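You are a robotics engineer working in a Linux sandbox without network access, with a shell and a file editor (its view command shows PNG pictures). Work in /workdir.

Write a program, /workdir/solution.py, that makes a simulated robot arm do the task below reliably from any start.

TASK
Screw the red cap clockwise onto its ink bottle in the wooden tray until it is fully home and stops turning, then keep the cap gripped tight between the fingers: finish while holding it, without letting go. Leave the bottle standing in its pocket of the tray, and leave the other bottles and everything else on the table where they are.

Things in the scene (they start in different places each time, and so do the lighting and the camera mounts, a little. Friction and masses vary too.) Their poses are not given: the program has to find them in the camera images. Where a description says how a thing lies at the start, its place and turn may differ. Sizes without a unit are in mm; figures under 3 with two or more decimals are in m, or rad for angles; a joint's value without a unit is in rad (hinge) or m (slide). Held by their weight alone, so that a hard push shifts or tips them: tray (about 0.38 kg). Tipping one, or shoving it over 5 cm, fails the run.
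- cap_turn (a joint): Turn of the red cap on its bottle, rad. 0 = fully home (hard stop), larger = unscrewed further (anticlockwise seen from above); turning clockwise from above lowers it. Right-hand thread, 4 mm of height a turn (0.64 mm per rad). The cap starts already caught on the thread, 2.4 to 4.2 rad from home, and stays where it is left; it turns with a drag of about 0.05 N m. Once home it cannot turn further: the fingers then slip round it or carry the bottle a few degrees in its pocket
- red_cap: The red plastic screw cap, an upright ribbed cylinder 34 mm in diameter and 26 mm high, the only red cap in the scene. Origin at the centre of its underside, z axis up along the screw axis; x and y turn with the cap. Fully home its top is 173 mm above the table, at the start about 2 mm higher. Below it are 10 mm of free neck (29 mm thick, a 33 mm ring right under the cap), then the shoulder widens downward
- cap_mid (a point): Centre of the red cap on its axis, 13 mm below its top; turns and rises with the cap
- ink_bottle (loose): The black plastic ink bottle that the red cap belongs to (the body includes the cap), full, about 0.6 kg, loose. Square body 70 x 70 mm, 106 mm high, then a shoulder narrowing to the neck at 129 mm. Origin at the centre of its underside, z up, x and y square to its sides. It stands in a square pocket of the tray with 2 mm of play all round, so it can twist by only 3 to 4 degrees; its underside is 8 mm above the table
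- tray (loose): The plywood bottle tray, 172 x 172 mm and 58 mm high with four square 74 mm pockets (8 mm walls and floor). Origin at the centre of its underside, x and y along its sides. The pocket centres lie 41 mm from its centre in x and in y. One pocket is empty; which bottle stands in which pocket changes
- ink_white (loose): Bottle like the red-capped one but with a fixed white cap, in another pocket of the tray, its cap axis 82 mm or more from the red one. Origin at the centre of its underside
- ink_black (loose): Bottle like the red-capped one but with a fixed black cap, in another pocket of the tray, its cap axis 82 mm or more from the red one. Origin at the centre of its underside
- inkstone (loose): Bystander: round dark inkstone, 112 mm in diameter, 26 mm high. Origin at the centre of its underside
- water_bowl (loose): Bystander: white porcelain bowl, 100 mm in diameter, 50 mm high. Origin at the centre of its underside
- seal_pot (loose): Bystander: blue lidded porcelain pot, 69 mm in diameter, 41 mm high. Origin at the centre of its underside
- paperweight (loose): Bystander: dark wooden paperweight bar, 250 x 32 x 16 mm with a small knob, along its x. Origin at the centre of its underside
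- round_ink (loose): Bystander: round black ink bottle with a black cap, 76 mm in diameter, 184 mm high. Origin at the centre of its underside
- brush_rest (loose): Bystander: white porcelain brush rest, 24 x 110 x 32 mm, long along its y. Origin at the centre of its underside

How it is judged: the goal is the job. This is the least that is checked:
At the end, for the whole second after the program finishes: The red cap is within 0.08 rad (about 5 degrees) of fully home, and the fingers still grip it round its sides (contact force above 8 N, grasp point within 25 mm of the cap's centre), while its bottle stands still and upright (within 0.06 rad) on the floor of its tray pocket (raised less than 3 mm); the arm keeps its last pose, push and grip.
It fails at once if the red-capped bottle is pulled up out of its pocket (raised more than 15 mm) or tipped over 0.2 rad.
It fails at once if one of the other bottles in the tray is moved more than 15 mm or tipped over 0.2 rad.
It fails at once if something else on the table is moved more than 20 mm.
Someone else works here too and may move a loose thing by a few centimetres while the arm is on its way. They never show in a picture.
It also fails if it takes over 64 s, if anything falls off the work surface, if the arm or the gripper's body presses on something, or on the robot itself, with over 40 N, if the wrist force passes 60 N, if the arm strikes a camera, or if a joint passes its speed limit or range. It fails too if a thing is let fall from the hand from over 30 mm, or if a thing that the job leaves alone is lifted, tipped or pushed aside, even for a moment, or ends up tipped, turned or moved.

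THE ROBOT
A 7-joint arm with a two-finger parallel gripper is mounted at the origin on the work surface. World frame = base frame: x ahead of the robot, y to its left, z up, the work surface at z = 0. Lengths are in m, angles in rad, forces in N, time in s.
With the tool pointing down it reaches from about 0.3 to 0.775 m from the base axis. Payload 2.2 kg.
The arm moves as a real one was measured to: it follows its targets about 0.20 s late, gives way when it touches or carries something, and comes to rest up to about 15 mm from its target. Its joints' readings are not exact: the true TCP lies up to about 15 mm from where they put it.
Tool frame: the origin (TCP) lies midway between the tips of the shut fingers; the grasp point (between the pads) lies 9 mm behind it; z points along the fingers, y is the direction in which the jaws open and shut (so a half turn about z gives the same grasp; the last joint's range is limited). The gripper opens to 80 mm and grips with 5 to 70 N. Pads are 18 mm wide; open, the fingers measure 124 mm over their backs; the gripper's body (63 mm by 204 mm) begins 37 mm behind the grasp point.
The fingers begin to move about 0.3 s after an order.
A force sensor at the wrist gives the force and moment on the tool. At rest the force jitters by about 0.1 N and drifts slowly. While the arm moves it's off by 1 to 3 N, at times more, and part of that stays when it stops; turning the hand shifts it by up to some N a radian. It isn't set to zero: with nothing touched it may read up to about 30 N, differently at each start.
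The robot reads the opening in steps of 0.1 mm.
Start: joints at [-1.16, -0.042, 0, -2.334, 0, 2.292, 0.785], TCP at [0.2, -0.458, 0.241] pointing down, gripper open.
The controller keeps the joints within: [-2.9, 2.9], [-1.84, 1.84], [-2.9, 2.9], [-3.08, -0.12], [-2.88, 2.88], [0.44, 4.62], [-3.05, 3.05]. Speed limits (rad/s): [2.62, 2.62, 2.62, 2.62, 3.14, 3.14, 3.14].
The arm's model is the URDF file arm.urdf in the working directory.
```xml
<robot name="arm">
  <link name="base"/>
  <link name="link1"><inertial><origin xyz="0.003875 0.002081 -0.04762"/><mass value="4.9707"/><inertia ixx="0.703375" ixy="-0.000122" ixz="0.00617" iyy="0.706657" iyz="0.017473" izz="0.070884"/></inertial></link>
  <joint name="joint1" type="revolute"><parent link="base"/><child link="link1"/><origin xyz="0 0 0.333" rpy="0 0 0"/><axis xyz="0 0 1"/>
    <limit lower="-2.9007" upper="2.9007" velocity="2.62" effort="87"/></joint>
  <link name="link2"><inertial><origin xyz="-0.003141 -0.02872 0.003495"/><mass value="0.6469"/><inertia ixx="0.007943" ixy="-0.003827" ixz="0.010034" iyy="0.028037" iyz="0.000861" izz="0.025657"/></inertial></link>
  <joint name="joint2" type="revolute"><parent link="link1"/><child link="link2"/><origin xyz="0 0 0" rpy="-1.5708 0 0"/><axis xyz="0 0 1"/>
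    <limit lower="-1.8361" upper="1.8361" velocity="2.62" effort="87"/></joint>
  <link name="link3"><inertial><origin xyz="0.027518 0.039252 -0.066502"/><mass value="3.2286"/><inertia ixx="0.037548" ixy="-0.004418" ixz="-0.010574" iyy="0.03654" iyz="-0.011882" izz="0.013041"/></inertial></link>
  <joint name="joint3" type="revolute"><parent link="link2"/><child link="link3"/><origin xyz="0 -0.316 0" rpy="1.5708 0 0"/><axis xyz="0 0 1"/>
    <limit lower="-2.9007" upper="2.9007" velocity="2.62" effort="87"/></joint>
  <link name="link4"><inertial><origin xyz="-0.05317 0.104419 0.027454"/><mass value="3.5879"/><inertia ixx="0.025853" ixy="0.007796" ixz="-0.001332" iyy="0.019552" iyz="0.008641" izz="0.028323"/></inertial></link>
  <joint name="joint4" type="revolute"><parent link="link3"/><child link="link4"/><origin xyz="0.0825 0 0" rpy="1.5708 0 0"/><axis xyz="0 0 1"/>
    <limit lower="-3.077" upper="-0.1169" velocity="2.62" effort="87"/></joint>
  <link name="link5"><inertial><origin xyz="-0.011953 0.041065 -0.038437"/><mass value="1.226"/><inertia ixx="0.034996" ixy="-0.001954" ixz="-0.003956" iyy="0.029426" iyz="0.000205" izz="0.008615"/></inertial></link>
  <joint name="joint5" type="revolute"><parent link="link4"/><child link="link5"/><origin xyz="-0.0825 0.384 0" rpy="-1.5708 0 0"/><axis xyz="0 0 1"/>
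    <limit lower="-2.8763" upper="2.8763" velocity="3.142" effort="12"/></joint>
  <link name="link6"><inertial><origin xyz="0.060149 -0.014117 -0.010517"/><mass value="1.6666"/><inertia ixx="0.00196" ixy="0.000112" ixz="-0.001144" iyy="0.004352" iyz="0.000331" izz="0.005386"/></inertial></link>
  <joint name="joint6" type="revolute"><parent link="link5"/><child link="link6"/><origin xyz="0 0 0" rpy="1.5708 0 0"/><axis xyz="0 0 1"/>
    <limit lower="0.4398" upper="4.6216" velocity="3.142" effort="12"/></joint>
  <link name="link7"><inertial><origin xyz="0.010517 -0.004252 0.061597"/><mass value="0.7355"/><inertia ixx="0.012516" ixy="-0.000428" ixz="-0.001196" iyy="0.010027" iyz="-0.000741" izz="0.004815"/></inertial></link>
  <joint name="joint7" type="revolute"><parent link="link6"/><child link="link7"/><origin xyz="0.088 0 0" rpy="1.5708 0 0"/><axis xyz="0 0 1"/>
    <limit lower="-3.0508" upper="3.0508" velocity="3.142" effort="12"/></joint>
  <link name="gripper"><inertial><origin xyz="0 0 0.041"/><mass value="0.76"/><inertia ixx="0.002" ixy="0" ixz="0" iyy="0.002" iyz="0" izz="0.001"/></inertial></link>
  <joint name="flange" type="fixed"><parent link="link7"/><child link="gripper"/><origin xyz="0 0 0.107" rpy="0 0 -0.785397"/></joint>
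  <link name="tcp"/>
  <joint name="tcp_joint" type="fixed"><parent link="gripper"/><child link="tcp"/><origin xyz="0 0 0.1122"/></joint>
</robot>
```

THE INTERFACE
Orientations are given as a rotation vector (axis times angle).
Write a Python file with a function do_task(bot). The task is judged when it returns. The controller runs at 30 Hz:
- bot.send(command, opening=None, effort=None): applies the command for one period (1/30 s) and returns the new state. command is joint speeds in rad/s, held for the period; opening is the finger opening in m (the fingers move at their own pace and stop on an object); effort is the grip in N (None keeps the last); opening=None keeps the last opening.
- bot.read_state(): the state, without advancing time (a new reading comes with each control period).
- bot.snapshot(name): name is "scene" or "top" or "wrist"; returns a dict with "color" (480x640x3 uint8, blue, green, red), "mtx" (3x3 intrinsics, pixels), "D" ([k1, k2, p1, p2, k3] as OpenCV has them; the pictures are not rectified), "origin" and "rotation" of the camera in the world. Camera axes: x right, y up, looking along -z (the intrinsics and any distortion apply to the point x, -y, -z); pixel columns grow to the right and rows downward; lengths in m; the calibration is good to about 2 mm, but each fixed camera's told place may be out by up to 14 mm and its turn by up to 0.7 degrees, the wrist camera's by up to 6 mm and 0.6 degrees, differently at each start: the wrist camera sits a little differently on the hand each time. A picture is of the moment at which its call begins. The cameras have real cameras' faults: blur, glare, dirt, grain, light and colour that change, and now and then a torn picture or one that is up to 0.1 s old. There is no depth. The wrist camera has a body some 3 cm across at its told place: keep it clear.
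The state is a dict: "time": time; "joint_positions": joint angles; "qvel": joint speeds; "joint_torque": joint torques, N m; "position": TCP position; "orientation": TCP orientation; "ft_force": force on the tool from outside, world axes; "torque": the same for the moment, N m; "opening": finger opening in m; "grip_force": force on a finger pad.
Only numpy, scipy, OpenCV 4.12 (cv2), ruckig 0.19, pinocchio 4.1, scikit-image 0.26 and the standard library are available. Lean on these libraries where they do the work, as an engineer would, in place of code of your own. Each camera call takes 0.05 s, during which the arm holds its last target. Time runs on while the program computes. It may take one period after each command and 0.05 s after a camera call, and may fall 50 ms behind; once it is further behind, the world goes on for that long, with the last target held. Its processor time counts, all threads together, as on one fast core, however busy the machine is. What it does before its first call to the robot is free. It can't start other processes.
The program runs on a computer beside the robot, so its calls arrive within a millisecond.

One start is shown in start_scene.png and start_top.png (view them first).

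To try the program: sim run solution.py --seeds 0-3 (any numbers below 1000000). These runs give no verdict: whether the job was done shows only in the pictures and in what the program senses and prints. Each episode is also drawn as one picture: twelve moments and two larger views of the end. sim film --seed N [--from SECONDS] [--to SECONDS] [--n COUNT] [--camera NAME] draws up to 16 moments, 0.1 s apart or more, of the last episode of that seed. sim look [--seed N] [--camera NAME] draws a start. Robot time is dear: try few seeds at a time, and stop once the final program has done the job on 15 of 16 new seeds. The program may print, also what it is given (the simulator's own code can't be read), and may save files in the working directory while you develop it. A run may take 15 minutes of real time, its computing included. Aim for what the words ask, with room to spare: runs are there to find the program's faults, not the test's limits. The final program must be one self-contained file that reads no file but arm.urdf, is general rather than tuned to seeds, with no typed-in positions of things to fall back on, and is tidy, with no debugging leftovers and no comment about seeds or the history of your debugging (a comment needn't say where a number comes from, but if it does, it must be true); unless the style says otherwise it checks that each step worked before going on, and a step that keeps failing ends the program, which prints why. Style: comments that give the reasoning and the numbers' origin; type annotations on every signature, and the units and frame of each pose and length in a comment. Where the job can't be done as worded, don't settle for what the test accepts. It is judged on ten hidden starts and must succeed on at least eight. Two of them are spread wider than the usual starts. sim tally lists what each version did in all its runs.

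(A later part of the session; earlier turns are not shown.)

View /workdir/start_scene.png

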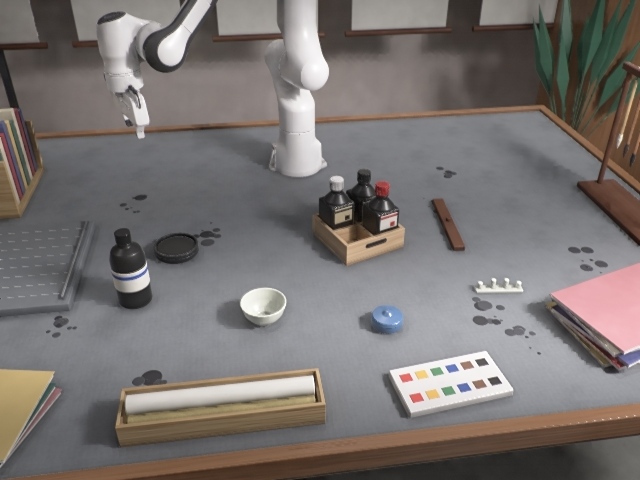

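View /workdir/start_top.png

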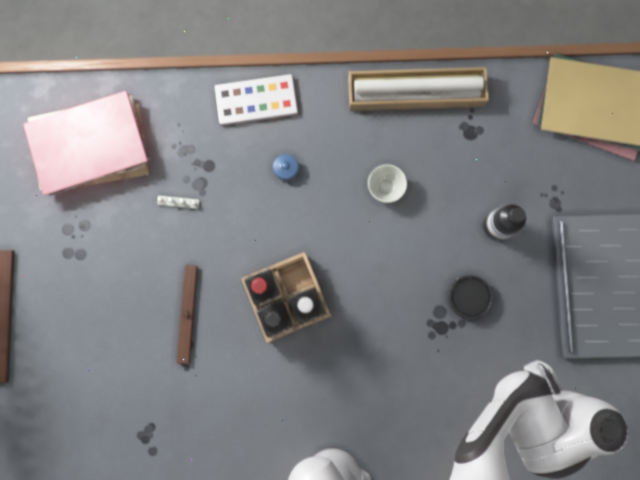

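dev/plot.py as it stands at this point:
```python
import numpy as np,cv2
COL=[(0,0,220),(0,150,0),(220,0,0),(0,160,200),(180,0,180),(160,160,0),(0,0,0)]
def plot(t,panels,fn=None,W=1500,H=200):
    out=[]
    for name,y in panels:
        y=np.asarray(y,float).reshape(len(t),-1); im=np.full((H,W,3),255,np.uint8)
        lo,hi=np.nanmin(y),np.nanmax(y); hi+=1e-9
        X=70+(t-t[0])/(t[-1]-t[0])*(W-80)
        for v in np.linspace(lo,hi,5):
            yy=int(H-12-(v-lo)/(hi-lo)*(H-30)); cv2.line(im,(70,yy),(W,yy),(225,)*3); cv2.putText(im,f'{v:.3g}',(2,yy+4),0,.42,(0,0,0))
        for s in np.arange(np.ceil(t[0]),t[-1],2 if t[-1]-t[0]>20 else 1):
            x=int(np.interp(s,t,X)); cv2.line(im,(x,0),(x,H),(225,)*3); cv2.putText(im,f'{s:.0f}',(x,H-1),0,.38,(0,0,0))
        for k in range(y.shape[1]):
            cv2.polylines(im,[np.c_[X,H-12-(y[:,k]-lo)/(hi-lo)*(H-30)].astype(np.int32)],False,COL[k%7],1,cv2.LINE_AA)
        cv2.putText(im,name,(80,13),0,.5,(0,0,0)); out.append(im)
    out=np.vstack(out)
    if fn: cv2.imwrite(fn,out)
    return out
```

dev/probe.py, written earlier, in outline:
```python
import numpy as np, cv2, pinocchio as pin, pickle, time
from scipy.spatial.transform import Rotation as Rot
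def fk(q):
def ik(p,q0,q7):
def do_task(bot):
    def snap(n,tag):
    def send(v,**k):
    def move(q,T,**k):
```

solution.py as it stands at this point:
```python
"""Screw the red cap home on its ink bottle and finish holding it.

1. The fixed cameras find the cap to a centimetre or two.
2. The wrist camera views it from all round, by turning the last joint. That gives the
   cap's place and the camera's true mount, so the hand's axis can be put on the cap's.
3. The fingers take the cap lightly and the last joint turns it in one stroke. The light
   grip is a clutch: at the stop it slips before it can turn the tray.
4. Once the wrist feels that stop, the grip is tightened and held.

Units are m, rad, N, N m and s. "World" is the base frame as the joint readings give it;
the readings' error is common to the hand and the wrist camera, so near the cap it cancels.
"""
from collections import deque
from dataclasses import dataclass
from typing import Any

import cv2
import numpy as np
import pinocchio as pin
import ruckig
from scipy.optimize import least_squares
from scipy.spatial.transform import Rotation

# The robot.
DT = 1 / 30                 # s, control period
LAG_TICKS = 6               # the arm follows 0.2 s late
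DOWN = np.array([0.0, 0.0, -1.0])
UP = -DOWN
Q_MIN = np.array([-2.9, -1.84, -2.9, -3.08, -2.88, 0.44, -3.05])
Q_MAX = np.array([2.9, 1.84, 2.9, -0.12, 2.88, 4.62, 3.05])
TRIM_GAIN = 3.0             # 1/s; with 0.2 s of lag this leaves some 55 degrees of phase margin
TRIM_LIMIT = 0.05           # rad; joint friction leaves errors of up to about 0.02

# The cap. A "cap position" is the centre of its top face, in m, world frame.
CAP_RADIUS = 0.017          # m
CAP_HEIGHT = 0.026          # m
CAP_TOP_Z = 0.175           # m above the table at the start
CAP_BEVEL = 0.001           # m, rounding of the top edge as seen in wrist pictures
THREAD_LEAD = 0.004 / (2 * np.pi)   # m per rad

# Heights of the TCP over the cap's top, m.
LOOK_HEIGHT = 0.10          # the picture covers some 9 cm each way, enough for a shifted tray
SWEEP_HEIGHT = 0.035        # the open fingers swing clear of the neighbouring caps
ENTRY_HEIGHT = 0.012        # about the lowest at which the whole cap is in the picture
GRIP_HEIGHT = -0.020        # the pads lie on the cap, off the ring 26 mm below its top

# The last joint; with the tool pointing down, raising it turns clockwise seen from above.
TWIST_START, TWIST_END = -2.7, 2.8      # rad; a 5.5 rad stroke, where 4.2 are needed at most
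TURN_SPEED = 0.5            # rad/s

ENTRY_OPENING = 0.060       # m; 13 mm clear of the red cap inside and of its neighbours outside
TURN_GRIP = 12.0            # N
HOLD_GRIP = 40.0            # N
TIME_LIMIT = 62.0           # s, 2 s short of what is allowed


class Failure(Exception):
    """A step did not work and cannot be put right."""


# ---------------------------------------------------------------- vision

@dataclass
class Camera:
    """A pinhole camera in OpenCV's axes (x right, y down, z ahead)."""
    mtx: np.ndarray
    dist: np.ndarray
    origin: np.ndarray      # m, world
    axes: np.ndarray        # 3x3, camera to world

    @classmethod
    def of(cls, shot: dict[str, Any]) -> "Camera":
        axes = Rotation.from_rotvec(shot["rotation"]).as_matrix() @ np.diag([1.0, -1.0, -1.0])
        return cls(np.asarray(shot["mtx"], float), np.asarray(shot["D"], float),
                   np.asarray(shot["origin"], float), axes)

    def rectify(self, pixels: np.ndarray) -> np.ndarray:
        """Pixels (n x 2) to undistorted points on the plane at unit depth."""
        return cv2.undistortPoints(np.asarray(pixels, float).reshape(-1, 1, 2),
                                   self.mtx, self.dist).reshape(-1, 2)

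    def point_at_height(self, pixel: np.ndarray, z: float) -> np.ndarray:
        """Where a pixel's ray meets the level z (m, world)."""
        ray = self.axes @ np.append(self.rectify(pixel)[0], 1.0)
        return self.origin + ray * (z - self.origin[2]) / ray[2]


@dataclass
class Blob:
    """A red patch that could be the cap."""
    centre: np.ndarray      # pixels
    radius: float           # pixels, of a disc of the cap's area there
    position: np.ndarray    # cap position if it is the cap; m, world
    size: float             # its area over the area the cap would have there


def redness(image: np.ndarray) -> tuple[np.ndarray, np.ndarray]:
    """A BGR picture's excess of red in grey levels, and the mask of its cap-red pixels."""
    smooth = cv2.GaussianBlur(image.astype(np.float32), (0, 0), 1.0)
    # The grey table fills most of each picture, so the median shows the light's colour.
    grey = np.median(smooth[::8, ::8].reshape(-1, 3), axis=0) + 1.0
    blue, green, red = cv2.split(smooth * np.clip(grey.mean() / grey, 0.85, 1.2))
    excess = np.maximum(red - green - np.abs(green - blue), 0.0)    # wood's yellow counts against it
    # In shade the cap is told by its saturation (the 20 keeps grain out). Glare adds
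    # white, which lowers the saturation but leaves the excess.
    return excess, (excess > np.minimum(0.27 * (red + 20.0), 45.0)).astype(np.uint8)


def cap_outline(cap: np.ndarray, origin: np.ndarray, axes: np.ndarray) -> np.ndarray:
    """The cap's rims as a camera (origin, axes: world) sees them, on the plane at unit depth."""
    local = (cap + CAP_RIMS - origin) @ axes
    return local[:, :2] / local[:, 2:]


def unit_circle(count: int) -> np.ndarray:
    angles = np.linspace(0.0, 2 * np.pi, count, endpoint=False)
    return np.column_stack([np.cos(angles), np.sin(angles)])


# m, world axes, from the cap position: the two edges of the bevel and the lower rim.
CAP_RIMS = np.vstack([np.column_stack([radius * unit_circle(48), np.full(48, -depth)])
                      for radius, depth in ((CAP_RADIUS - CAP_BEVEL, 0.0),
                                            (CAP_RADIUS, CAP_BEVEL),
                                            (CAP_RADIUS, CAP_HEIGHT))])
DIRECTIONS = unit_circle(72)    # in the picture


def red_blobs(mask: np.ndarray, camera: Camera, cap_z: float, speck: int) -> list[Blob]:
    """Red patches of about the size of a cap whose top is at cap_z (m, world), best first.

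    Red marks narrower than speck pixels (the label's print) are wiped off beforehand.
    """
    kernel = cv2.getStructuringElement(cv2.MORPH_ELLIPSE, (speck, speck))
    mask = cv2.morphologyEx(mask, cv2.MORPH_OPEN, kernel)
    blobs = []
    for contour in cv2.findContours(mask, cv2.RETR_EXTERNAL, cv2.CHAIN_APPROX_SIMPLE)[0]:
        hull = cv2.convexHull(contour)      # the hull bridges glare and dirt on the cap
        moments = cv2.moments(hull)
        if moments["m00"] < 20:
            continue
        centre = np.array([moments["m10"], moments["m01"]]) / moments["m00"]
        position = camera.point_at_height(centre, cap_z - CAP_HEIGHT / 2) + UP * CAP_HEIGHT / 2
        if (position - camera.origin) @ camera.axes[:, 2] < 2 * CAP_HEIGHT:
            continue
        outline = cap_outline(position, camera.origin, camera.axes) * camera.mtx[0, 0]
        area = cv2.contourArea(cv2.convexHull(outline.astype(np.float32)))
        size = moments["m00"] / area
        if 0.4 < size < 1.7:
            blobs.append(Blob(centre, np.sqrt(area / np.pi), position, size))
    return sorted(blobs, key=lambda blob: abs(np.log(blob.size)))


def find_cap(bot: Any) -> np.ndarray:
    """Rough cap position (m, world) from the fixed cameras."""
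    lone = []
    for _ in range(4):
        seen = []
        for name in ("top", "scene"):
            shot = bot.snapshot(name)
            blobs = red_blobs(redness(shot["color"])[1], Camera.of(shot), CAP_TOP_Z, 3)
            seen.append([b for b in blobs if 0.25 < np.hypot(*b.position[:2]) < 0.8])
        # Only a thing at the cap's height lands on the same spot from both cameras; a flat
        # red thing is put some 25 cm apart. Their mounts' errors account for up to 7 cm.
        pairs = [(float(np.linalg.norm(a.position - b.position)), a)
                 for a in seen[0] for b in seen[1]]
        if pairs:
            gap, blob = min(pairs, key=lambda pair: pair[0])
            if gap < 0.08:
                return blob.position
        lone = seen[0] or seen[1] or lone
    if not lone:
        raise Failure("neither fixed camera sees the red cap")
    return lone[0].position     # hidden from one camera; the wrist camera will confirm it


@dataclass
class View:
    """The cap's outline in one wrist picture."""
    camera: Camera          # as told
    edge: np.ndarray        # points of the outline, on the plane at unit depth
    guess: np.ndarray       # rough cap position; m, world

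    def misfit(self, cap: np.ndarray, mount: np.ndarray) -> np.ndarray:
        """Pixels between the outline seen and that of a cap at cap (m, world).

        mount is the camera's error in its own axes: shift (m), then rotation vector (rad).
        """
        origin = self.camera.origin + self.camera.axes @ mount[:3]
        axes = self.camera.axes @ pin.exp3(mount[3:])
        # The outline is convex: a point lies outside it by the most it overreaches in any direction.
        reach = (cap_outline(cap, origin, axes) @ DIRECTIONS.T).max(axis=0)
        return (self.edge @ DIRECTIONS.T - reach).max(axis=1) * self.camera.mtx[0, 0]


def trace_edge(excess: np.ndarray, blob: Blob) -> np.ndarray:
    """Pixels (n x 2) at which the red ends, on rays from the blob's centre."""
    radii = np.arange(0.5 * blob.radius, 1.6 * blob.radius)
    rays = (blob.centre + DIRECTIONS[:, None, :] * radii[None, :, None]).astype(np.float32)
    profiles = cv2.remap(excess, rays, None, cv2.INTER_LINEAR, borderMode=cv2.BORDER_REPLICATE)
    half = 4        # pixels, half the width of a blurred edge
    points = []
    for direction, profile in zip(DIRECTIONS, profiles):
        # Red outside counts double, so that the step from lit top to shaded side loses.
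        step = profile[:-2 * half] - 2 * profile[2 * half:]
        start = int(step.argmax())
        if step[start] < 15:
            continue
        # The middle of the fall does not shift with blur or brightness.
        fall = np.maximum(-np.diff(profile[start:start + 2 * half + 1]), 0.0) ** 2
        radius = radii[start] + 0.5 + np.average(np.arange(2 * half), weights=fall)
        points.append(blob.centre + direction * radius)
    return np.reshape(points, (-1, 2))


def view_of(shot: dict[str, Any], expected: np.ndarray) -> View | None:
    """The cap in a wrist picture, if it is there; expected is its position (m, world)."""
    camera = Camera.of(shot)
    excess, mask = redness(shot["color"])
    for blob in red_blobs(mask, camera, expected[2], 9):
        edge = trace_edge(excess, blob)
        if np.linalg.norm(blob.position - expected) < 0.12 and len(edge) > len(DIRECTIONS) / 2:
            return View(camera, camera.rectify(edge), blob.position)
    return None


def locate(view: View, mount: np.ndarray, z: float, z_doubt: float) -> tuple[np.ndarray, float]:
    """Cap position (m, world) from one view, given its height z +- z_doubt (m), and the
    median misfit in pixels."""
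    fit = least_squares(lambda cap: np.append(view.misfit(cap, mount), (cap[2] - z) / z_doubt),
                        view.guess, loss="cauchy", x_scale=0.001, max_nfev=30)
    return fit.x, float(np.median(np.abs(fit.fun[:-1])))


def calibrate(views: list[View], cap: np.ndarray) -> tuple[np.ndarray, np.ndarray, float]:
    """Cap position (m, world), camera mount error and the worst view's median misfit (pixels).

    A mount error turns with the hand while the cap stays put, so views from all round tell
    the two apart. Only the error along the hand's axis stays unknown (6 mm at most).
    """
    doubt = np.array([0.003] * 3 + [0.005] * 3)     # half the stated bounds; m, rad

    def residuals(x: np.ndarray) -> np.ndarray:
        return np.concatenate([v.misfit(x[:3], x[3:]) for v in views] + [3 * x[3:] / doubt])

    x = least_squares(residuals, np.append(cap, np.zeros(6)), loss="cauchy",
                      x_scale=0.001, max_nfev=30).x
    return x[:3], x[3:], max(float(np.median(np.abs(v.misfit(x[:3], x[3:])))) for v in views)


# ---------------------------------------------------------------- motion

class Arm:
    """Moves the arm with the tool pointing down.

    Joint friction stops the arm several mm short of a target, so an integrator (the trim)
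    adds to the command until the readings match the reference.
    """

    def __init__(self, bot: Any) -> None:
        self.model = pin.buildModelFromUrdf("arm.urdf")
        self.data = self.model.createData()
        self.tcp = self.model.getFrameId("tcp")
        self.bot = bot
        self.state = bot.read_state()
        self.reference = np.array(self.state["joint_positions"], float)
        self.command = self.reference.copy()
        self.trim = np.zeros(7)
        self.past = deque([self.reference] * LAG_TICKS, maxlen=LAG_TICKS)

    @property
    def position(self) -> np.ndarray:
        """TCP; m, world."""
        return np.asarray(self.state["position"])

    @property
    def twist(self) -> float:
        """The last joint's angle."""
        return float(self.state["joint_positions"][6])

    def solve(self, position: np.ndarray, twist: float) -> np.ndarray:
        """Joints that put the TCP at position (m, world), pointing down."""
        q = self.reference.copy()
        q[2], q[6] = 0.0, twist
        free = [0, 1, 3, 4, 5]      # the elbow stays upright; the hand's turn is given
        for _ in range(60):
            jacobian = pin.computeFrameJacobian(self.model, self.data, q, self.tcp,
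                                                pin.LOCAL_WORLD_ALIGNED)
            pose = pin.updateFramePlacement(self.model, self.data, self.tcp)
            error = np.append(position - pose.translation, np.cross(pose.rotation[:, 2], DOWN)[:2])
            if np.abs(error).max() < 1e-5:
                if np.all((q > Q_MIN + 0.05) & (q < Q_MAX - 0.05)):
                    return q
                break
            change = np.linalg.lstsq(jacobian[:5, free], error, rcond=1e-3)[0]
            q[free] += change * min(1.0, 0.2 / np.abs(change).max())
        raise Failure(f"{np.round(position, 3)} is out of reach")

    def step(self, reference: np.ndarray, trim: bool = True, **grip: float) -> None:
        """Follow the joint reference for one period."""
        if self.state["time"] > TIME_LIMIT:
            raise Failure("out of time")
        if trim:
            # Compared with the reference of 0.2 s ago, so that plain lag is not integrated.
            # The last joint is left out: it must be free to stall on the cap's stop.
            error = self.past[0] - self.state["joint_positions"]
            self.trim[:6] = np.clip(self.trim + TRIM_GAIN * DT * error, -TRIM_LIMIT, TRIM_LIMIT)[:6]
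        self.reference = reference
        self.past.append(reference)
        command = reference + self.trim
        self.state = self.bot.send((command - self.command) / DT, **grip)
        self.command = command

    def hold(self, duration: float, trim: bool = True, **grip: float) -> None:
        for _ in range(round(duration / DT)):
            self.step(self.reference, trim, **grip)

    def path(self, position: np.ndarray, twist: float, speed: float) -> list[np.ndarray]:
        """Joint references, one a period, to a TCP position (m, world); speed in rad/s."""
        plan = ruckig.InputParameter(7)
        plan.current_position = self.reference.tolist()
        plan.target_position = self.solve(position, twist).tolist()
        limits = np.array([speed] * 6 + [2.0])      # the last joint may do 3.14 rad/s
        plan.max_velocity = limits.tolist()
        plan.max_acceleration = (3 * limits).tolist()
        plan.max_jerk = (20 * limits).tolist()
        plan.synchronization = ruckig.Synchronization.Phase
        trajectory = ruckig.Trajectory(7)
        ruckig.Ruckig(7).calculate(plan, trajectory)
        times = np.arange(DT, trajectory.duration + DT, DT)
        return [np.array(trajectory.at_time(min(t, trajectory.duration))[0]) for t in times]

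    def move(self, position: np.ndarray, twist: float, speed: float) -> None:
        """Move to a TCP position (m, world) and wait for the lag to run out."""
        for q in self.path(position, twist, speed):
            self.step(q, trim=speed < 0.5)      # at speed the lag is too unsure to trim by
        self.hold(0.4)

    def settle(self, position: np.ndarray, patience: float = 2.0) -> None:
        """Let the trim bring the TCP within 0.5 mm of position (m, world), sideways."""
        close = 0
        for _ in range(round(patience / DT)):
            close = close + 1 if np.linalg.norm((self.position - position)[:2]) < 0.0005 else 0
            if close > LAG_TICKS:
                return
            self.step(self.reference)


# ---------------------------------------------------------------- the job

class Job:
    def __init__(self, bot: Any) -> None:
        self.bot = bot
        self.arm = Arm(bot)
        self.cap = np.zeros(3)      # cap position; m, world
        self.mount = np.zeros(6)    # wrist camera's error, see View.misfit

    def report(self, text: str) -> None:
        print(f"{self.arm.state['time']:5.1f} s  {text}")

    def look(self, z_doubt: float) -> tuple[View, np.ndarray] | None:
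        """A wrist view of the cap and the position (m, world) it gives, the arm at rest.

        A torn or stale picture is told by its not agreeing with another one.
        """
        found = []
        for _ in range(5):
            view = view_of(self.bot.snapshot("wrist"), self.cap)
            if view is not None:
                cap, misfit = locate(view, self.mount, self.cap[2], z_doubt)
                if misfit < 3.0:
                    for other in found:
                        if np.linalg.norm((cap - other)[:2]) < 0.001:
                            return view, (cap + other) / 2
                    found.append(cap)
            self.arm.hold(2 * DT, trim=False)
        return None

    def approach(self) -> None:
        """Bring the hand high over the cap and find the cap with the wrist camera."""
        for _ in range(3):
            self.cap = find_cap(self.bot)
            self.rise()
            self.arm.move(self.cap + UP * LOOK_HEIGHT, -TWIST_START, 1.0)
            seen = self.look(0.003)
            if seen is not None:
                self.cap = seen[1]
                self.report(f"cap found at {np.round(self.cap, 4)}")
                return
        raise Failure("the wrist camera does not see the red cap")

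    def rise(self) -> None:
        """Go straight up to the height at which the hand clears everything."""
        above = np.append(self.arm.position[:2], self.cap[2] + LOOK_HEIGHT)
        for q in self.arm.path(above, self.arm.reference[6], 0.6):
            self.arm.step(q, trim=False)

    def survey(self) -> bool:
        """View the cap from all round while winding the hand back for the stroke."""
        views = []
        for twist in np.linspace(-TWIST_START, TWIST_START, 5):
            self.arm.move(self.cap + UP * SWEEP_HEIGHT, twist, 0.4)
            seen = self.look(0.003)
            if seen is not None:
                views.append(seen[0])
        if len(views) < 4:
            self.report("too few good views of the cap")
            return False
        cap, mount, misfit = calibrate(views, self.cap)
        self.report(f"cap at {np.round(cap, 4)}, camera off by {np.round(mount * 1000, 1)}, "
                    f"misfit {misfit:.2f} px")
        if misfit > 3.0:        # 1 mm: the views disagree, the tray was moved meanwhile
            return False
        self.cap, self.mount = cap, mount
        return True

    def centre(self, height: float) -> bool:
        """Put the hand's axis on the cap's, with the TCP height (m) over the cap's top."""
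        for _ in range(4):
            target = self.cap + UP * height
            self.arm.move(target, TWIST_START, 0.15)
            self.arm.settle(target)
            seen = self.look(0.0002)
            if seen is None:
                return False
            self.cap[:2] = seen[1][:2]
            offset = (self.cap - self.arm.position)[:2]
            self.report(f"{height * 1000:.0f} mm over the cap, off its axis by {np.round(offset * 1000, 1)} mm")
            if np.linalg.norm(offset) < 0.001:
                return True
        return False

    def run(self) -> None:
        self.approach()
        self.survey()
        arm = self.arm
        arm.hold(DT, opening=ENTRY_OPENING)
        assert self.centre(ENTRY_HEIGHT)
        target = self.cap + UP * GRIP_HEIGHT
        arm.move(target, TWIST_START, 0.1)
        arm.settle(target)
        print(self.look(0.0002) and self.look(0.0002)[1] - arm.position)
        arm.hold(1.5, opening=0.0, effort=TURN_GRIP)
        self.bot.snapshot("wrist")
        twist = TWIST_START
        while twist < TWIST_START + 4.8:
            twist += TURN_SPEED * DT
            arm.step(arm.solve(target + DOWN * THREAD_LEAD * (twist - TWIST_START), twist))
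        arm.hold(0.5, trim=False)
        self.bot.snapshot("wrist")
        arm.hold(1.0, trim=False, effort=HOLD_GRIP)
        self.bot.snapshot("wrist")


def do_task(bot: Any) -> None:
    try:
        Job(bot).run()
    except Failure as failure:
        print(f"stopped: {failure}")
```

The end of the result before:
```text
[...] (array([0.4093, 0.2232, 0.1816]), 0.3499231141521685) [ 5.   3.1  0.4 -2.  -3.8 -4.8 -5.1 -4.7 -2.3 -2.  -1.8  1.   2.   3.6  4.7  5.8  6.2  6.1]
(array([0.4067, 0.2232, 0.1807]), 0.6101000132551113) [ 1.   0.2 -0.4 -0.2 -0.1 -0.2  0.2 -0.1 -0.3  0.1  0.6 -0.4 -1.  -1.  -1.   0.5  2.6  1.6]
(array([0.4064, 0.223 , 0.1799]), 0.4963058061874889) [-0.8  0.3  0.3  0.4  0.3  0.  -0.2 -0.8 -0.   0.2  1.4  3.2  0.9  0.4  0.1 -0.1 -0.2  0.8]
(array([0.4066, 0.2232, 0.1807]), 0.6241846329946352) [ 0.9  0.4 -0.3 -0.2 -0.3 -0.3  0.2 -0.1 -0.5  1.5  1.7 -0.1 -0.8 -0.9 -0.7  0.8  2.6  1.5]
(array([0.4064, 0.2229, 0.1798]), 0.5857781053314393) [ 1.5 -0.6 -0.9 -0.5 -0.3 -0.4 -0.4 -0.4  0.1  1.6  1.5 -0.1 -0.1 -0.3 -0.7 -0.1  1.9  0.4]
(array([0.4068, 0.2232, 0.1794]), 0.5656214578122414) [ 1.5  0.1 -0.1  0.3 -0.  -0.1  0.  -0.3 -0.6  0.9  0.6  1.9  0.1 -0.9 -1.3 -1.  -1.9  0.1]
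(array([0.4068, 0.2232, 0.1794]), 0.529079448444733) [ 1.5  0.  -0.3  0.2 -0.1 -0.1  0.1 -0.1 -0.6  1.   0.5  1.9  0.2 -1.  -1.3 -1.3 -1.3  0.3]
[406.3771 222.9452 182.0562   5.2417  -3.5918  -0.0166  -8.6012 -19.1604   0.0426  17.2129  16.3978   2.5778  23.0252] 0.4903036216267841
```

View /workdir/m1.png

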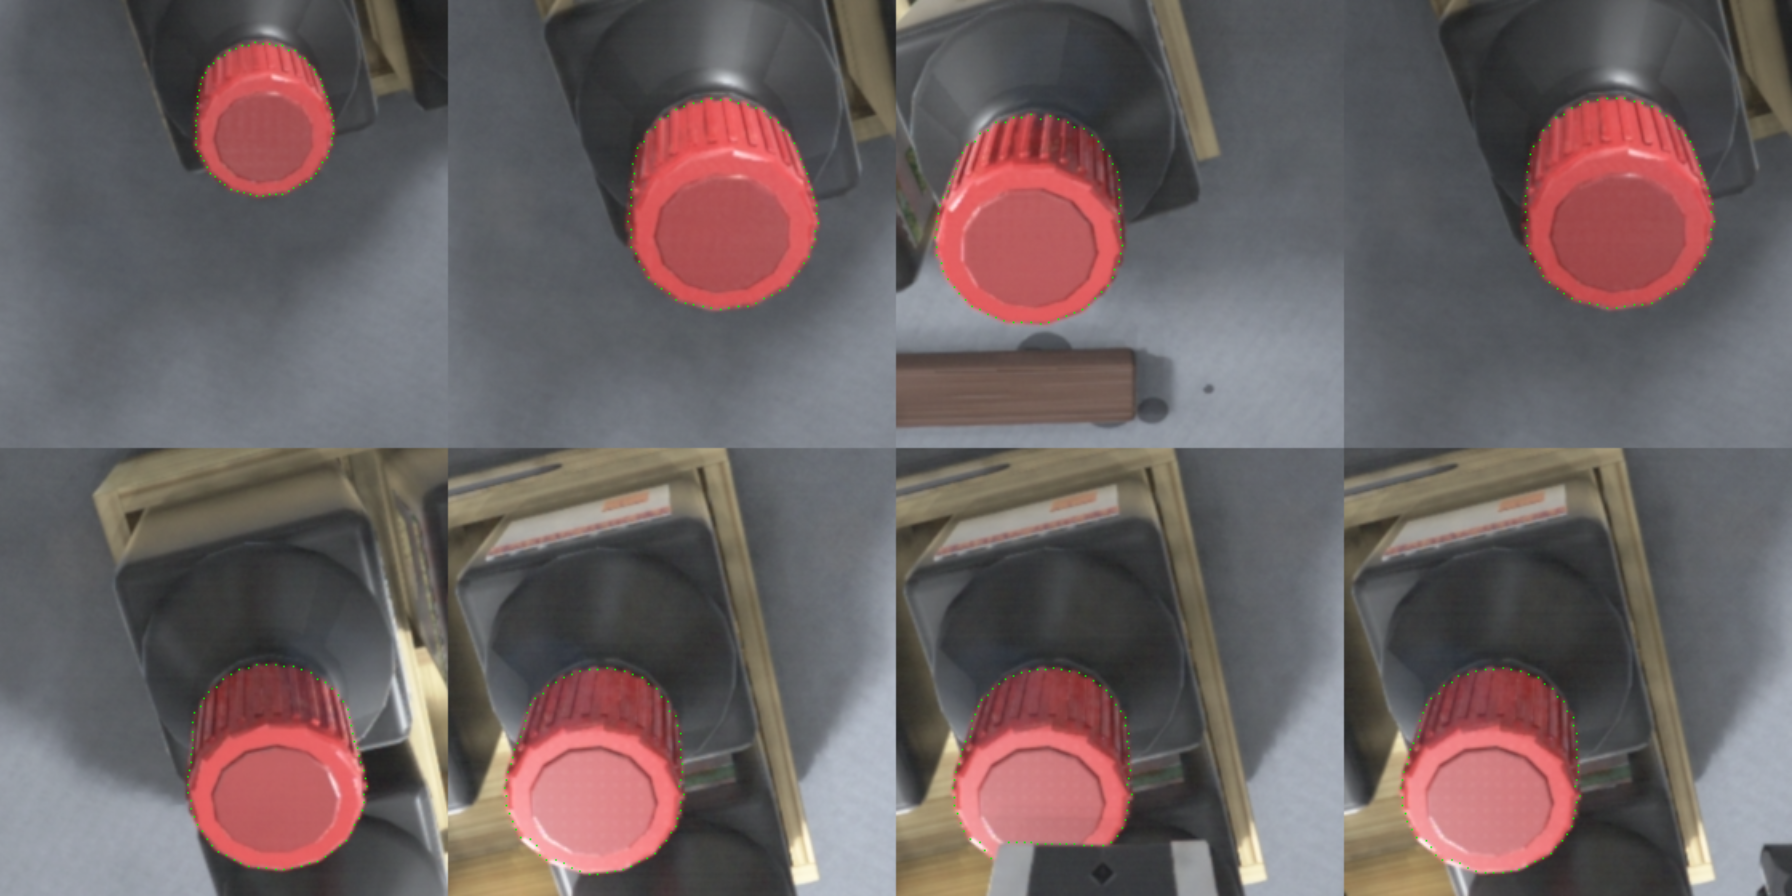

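```bash
cd /workdir; cat > dev/ed2.py <<'E'
s=open('solution.py').read()
s=s.replace('''        mount is the camera's error in its own axes: shift (m), then rotation vector (rad).
        """
        origin = self.camera.origin + self.camera.axes @ mount[:3]
        axes = self.camera.axes @ pin.exp3(mount[3:])
''','''        mount is the camera's shift from its told place (m), square to the hand's axis:
        along the picture's rows, and across them.
        """
        axes = self.camera.axes
        origin = self.camera.origin + mount[0] * axes[:, 0] + mount[1] * np.cross(DOWN, axes[:, 0])
''')
a=s.index('    doubt = np.array([0.003]'); b=s.index('    return x[:3], x[3:], max')
s=s[:a]+'''    x = robust_fit(lambda x: np.concatenate([v.misfit(x[:3], x[3:]) for v in views]),
                   np.append(cap, np.zeros(2)))
'''+s[b:]
a=s.index('def locate'); b=s.index('def calibrate')
s=s[:a]+'''def robust_fit(misfit: Callable[[np.ndarray], np.ndarray], start: np.ndarray) -> np.ndarray:
    """The lengths (m) that best cancel misfit (pixels), paying little heed to stray points."""
    for loss in ("soft_l1", "cauchy"):      # the first finds the valley, the second drops outliers
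        start = least_squares(misfit, start, loss=loss, x_scale=0.001, ftol=1e-4, max_nfev=30).x
    return start


def locate(view: View, mount: np.ndarray) -> tuple[np.ndarray, float]:
    """Cap position (m, world) from one view, and the median misfit in pixels.

    The cap's known size gives its distance.
    """
    cap = robust_fit(lambda cap: view.misfit(cap, mount), view.guess)
    return cap, float(np.median(np.abs(view.misfit(cap, mount))))


'''+s[b:]
s=s.replace("from typing import Any","from typing import Any, Callable").replace("np.zeros(6)    # wrist","np.zeros(2)    # wrist")
s=s.replace("look(self, z_doubt: float)","look(self)").replace("look(0.003)","look()").replace("look(0.0002)","look()").replace("self.mount, self.cap[2], z_doubt)","self.mount)")
s=s.replace("CAP_BEVEL = 0.001 ","CAP_BEVEL = 0.0015")
open('solution.py','w').write(s)
E
python3 dev/ed2.py
cat > dev/tail.py <<'E'

_do=do_task
class _Rec:
    def __init__(s,bot): s.b=bot; s.L=[]; s.S=[]; s.st=bot.read_state(); s.q=np.array(s.st['joint_positions'])
    def read_state(s): return s.b.read_state()
    def send(s,v,**k):
        s.st=s.b.send(v,**k); s.q=s.q+np.asarray(v)/30; s.L.append((s.q,s.st)); return s.st
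    def snapshot(s,n):
        im=s.b.snapshot(n); s.S.append((n,'',s.st,im)); return im
def do_task(bot):
    import pickle,time
    r=_Rec(bot)
    try:
        _do(r)
        for _ in range(15): r.send(np.zeros(7))
        for n in ('wrist','scene','top'): r.snapshot(n)
    finally: pickle.dump((r.L,r.S),open('logs/run_%d.pkl'%(time.time()*1000),'wb'))
E
cat > dev/run.sh <<'E'
cd /workdir; cat solution.py dev/tail.py > dev/logged.py; sim run dev/logged.py --seeds $1; ls -t logs | head -4
E
cat > dev/a3.py <<'E'
import pickle,numpy as np,sys,glob
sys.path.insert(0,'dev')
from plot import plot
from probe import fk
from scipy.spatial.transform import Rotation as Rot
L,S=pickle.load(open(sorted(glob.glob('logs/run_*'))[int(sys.argv[1])],'rb'))
L=[l for l in L if l[1]['time']>float(sys.argv[2])]
g=lambda k:np.array([s[k] for _,s in L]); t=g('time'); qc=np.array([q for q,_ in L])
p=g('position'); z=Rot.from_rotvec(g('orientation')).apply([0,0,1])
plot(t,[('q7',np.c_[qc[:,6],g('joint_positions')[:,6]]),('q-qc',np.clip(g('joint_positions')-qc,-.04,.04)),('p-pend',np.clip((p-p[-1])*1e3,-4,4)),('tilt',np.clip(z[:,:2],-.02,.02)),('F',g('ft_force')-g('ft_force')[-1]),('T',g('torque')),('tau7',g('joint_torque')[:,6]),('grip, open',np.c_[g('grip_force'),np.clip(g('opening')*1e3,0,40)])],'m1.png')
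E
bash dev/run.sh 1; python3 dev/a3.py -1 4
```

View /workdir/m1.png

```text
seed 1: ran (33.7 s)
  peaks (forces smoothed over 0.04 s; joint_speed as a share of its limit): {'wrist_N': 6.35, 'joint_speed': 0.62}
  printed:
      3.5 s  cap found at [0.4096 0.2259 0.1824]
     11.9 s  cap at [0.4064 0.2225 0.1817], camera off by [ 2.3 -3.1], misfit 0.66 px
     15.4 s  12 mm over the cap, off its axis by [-0.5  0.7] mm
    [-0.00224145 -0.00091042  0.02356482]
seed 1 drawn, picture: /workdir/pics/film_2_1.png
1 run
run_1799215416117.pkl
probe.pkl
```

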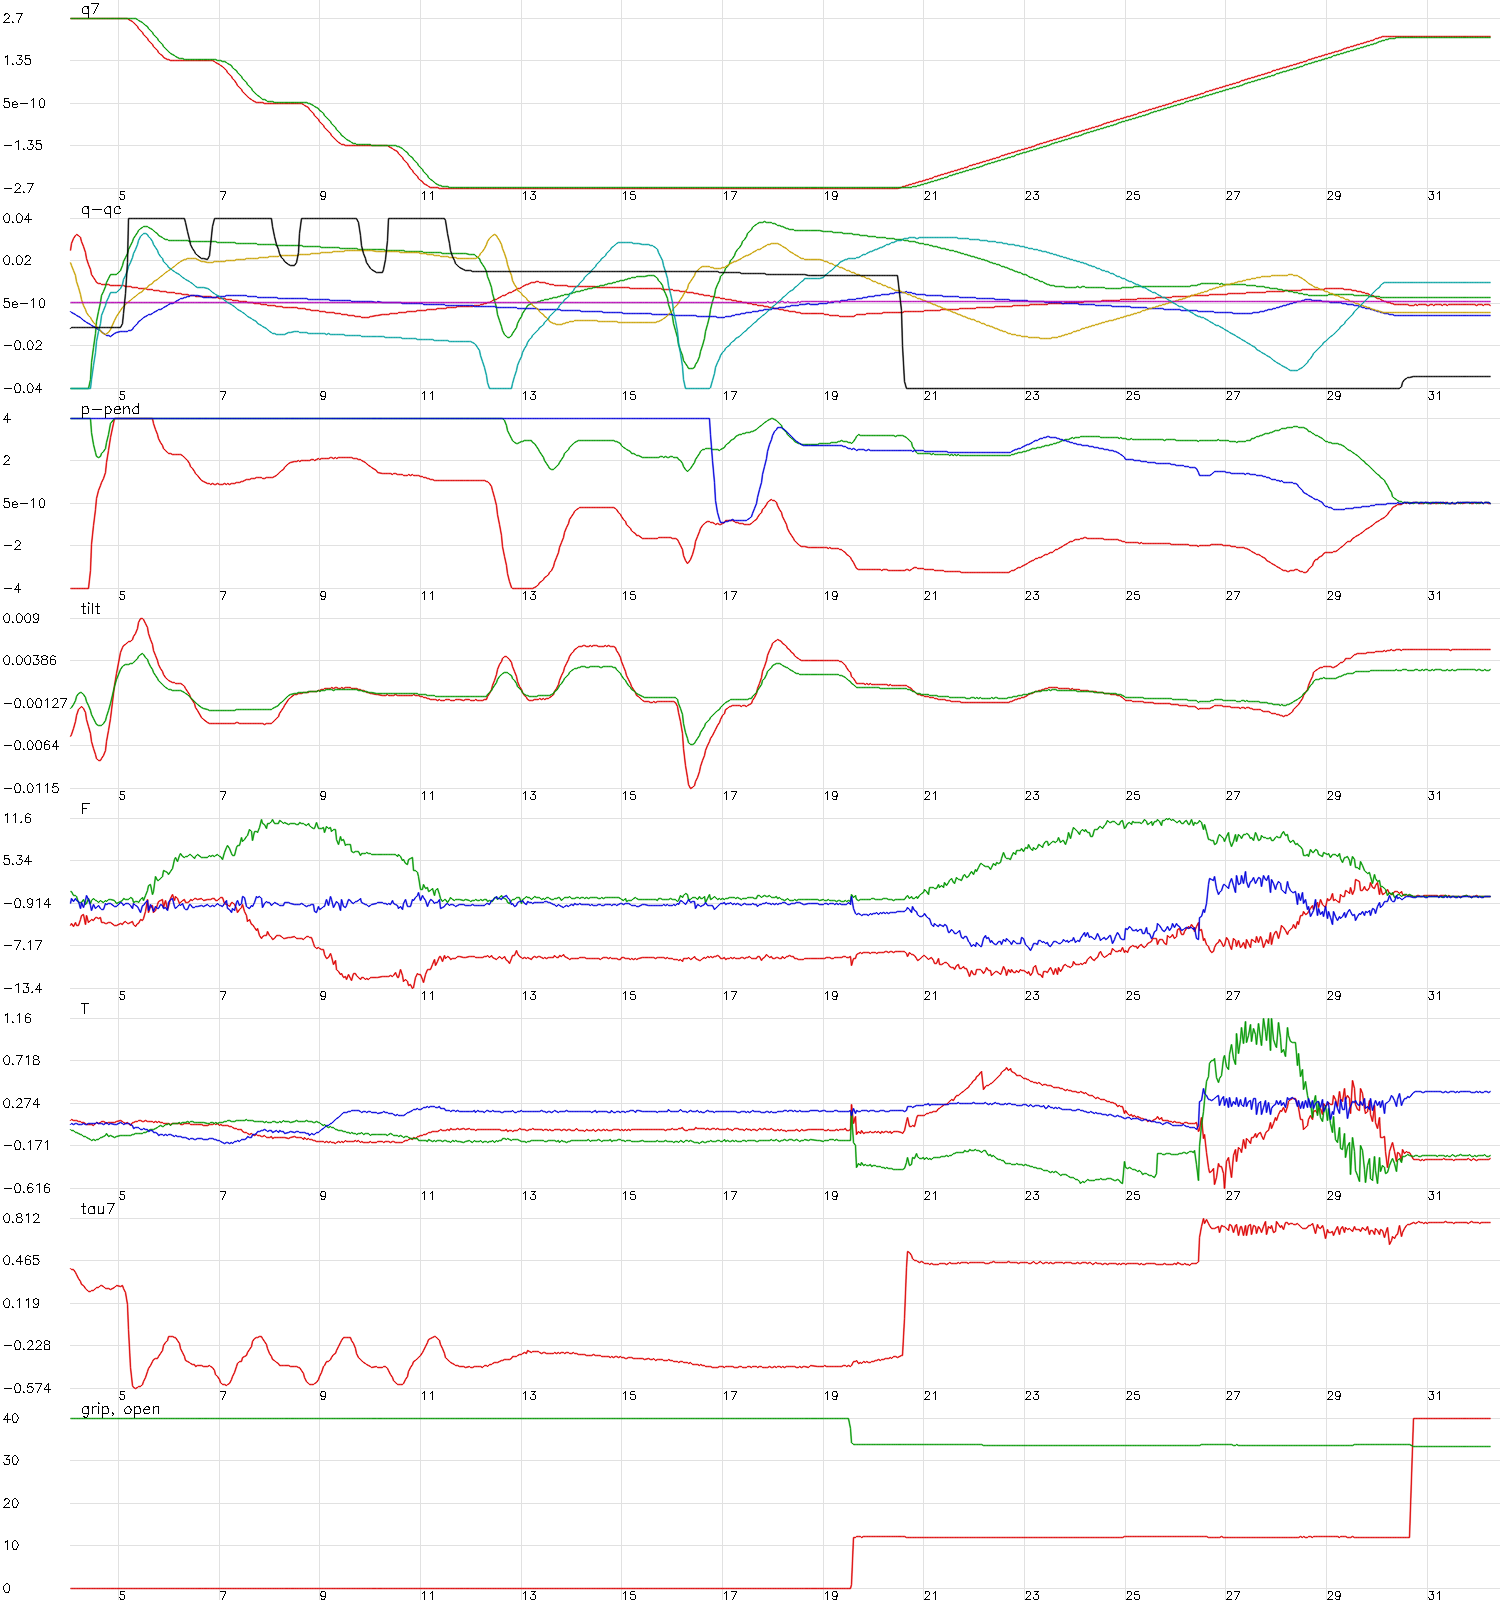

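View /workdir/pics/film_2_1.png

```bash
cd /workdir; cat > dev/a4.py <<'E'
import pickle,sys,glob; sys.path.insert(0,'.')
from solution import *
np.set_printoptions(precision=2,suppress=True,linewidth=160)
L,S=pickle.load(open(sorted(glob.glob('logs/run_*'))[-1],'rb'))
ims=[]
for n,_,st,im in S:
    if n!='wrist': continue
    v=view_of(im,np.array([.406,.222,.181]))
    o=im['color'].copy()
    if v:
        c,e=locate(v,np.array([.0023,-.0031])); print(round(st['time'],1),c*1000,round(e,2),len(v.edge),(c-st['position'])*1000)
        for p in v.edge*490.5+[316.42,217.2]: cv2.circle(o,(int(p[0]+.5),int(p[1]+.5)),1,(0,255,0))
    ims.append(o)
cv2.imwrite('m2.png',np.vstack([np.hstack([ims[-9],ims[-5],ims[-4]]),np.hstack(ims[-3:])]))
# stiffness identification: joint_torque - gravity = K (qc-q) - D qd
m=pin.buildModelFromUrdf('arm.urdf'); d=m.createData()
L=[l for l in L if 4.5<l[1]['time']<19]
g=lambda k:np.array([s[k] for _,s in L]); q=g('joint_positions'); qc=np.array([a for a,_ in L]); v=g('qvel')
tau=g('joint_torque')-np.array([pin.computeGeneralizedGravity(m,d,x).copy() for x in q])
sys.path.insert(0,'dev'); from plot import plot
plot(g('time'),[('tau-g',tau[:,:6]-np.median(tau[:,:6],0)*0),('v',np.clip(v[:,:6],-.05,.05))],'m1.png',H=350)
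E
python3 dev/a4.py
```

View /workdir/m2.png

View /workdir/m1.png

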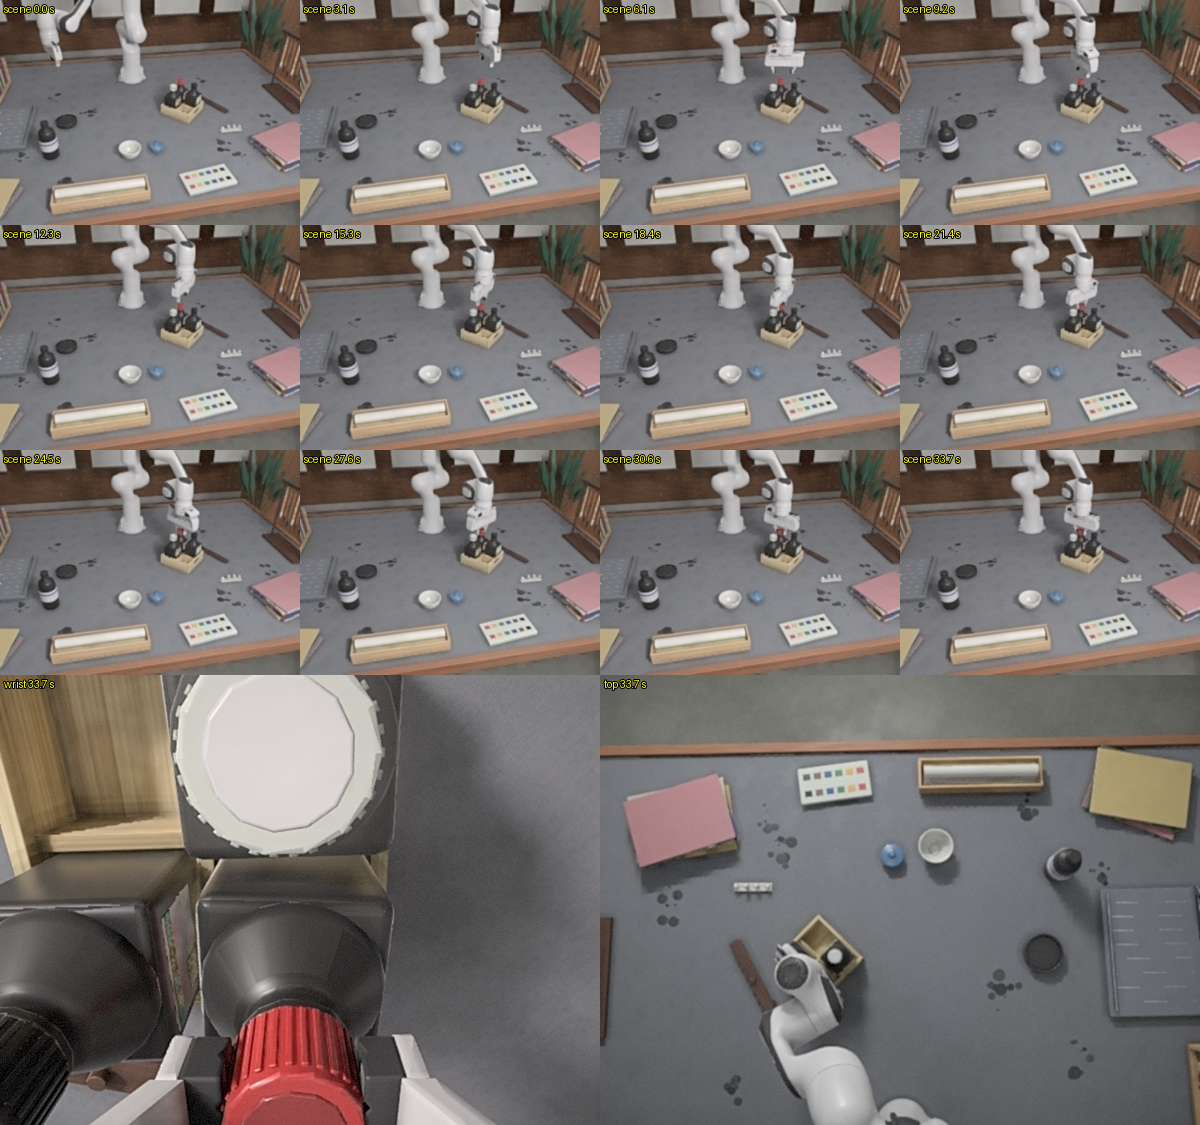

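```text
3.4 [408.07 222.38 182.42] 0.37 72 [ 15.85 -19.22 -89.5 ]
3.5 [408.04 222.44 182.23] 0.34 72 [ 17.24 -17.71 -91.37]
4.8 [406.16 222.66 181.36] 0.45 72 [ -4.96  -1.11 -26.87]
5.0 [406.17 222.69 181.13] 0.56 72 [ -6.98  -3.01 -29.6 ]
6.6 [406.73 222.64 182.04] 0.6 72 [ -2.59  -3.64 -36.05]
6.7 [406.91 222.59 182.37] 0.69 72 [ -2.15  -3.12 -35.24]
8.3 [406.4  222.36 181.31] 0.63 72 [ -3.32  -2.82 -36.3 ]
8.4 [406.32 222.42 181.34] 0.57 72 [ -3.62  -2.88 -36.38]
10.0 [406.46 222.41 181.58] 0.43 72 [ -3.25  -3.17 -35.92]
10.2 [406.44 222.42 181.61] 0.43 72 [ -3.06  -3.36 -35.83]
11.8 [406.4  222.62 181.7 ] 0.51 72 [ -2.71  -3.25 -35.45]
11.9 [406.36 222.58 181.83] 0.5 72 [ -2.75  -3.3  -35.33]
15.3 [405.78 222.82 181.86] 0.61 72 [ -0.72   0.57 -10.98]
15.4 [405.84 222.86 181.73] 0.62 72 [ -0.55   0.68 -11.04]
18.6 [403.68 221.91 184.98] 0.63 59 [-2.3  -0.86 23.51]
18.8 [403.74 221.97 184.84] 0.78 59 [-2.22 -0.81 23.38]
18.8 [403.67 221.89 185.02] 0.65 59 [-2.3  -0.89 23.56]
18.9 [403.67 221.89 185.04] 0.59 59 [-2.28 -0.94 23.57]
20.5 [403.82 222.07 184.54] 0.77 59 [-1.06 -1.12 23.31]
30.6 [403.47 224.55 178.56] 1.32 57 [-4.57  4.5  19.81]
31.7 [404.03 224.16 179.57] 1.17 57 [-4.02  4.11 20.81]
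32.2 [404.18 223.97 179.92] 1.11 58 [-3.87  3.93 21.16]
```

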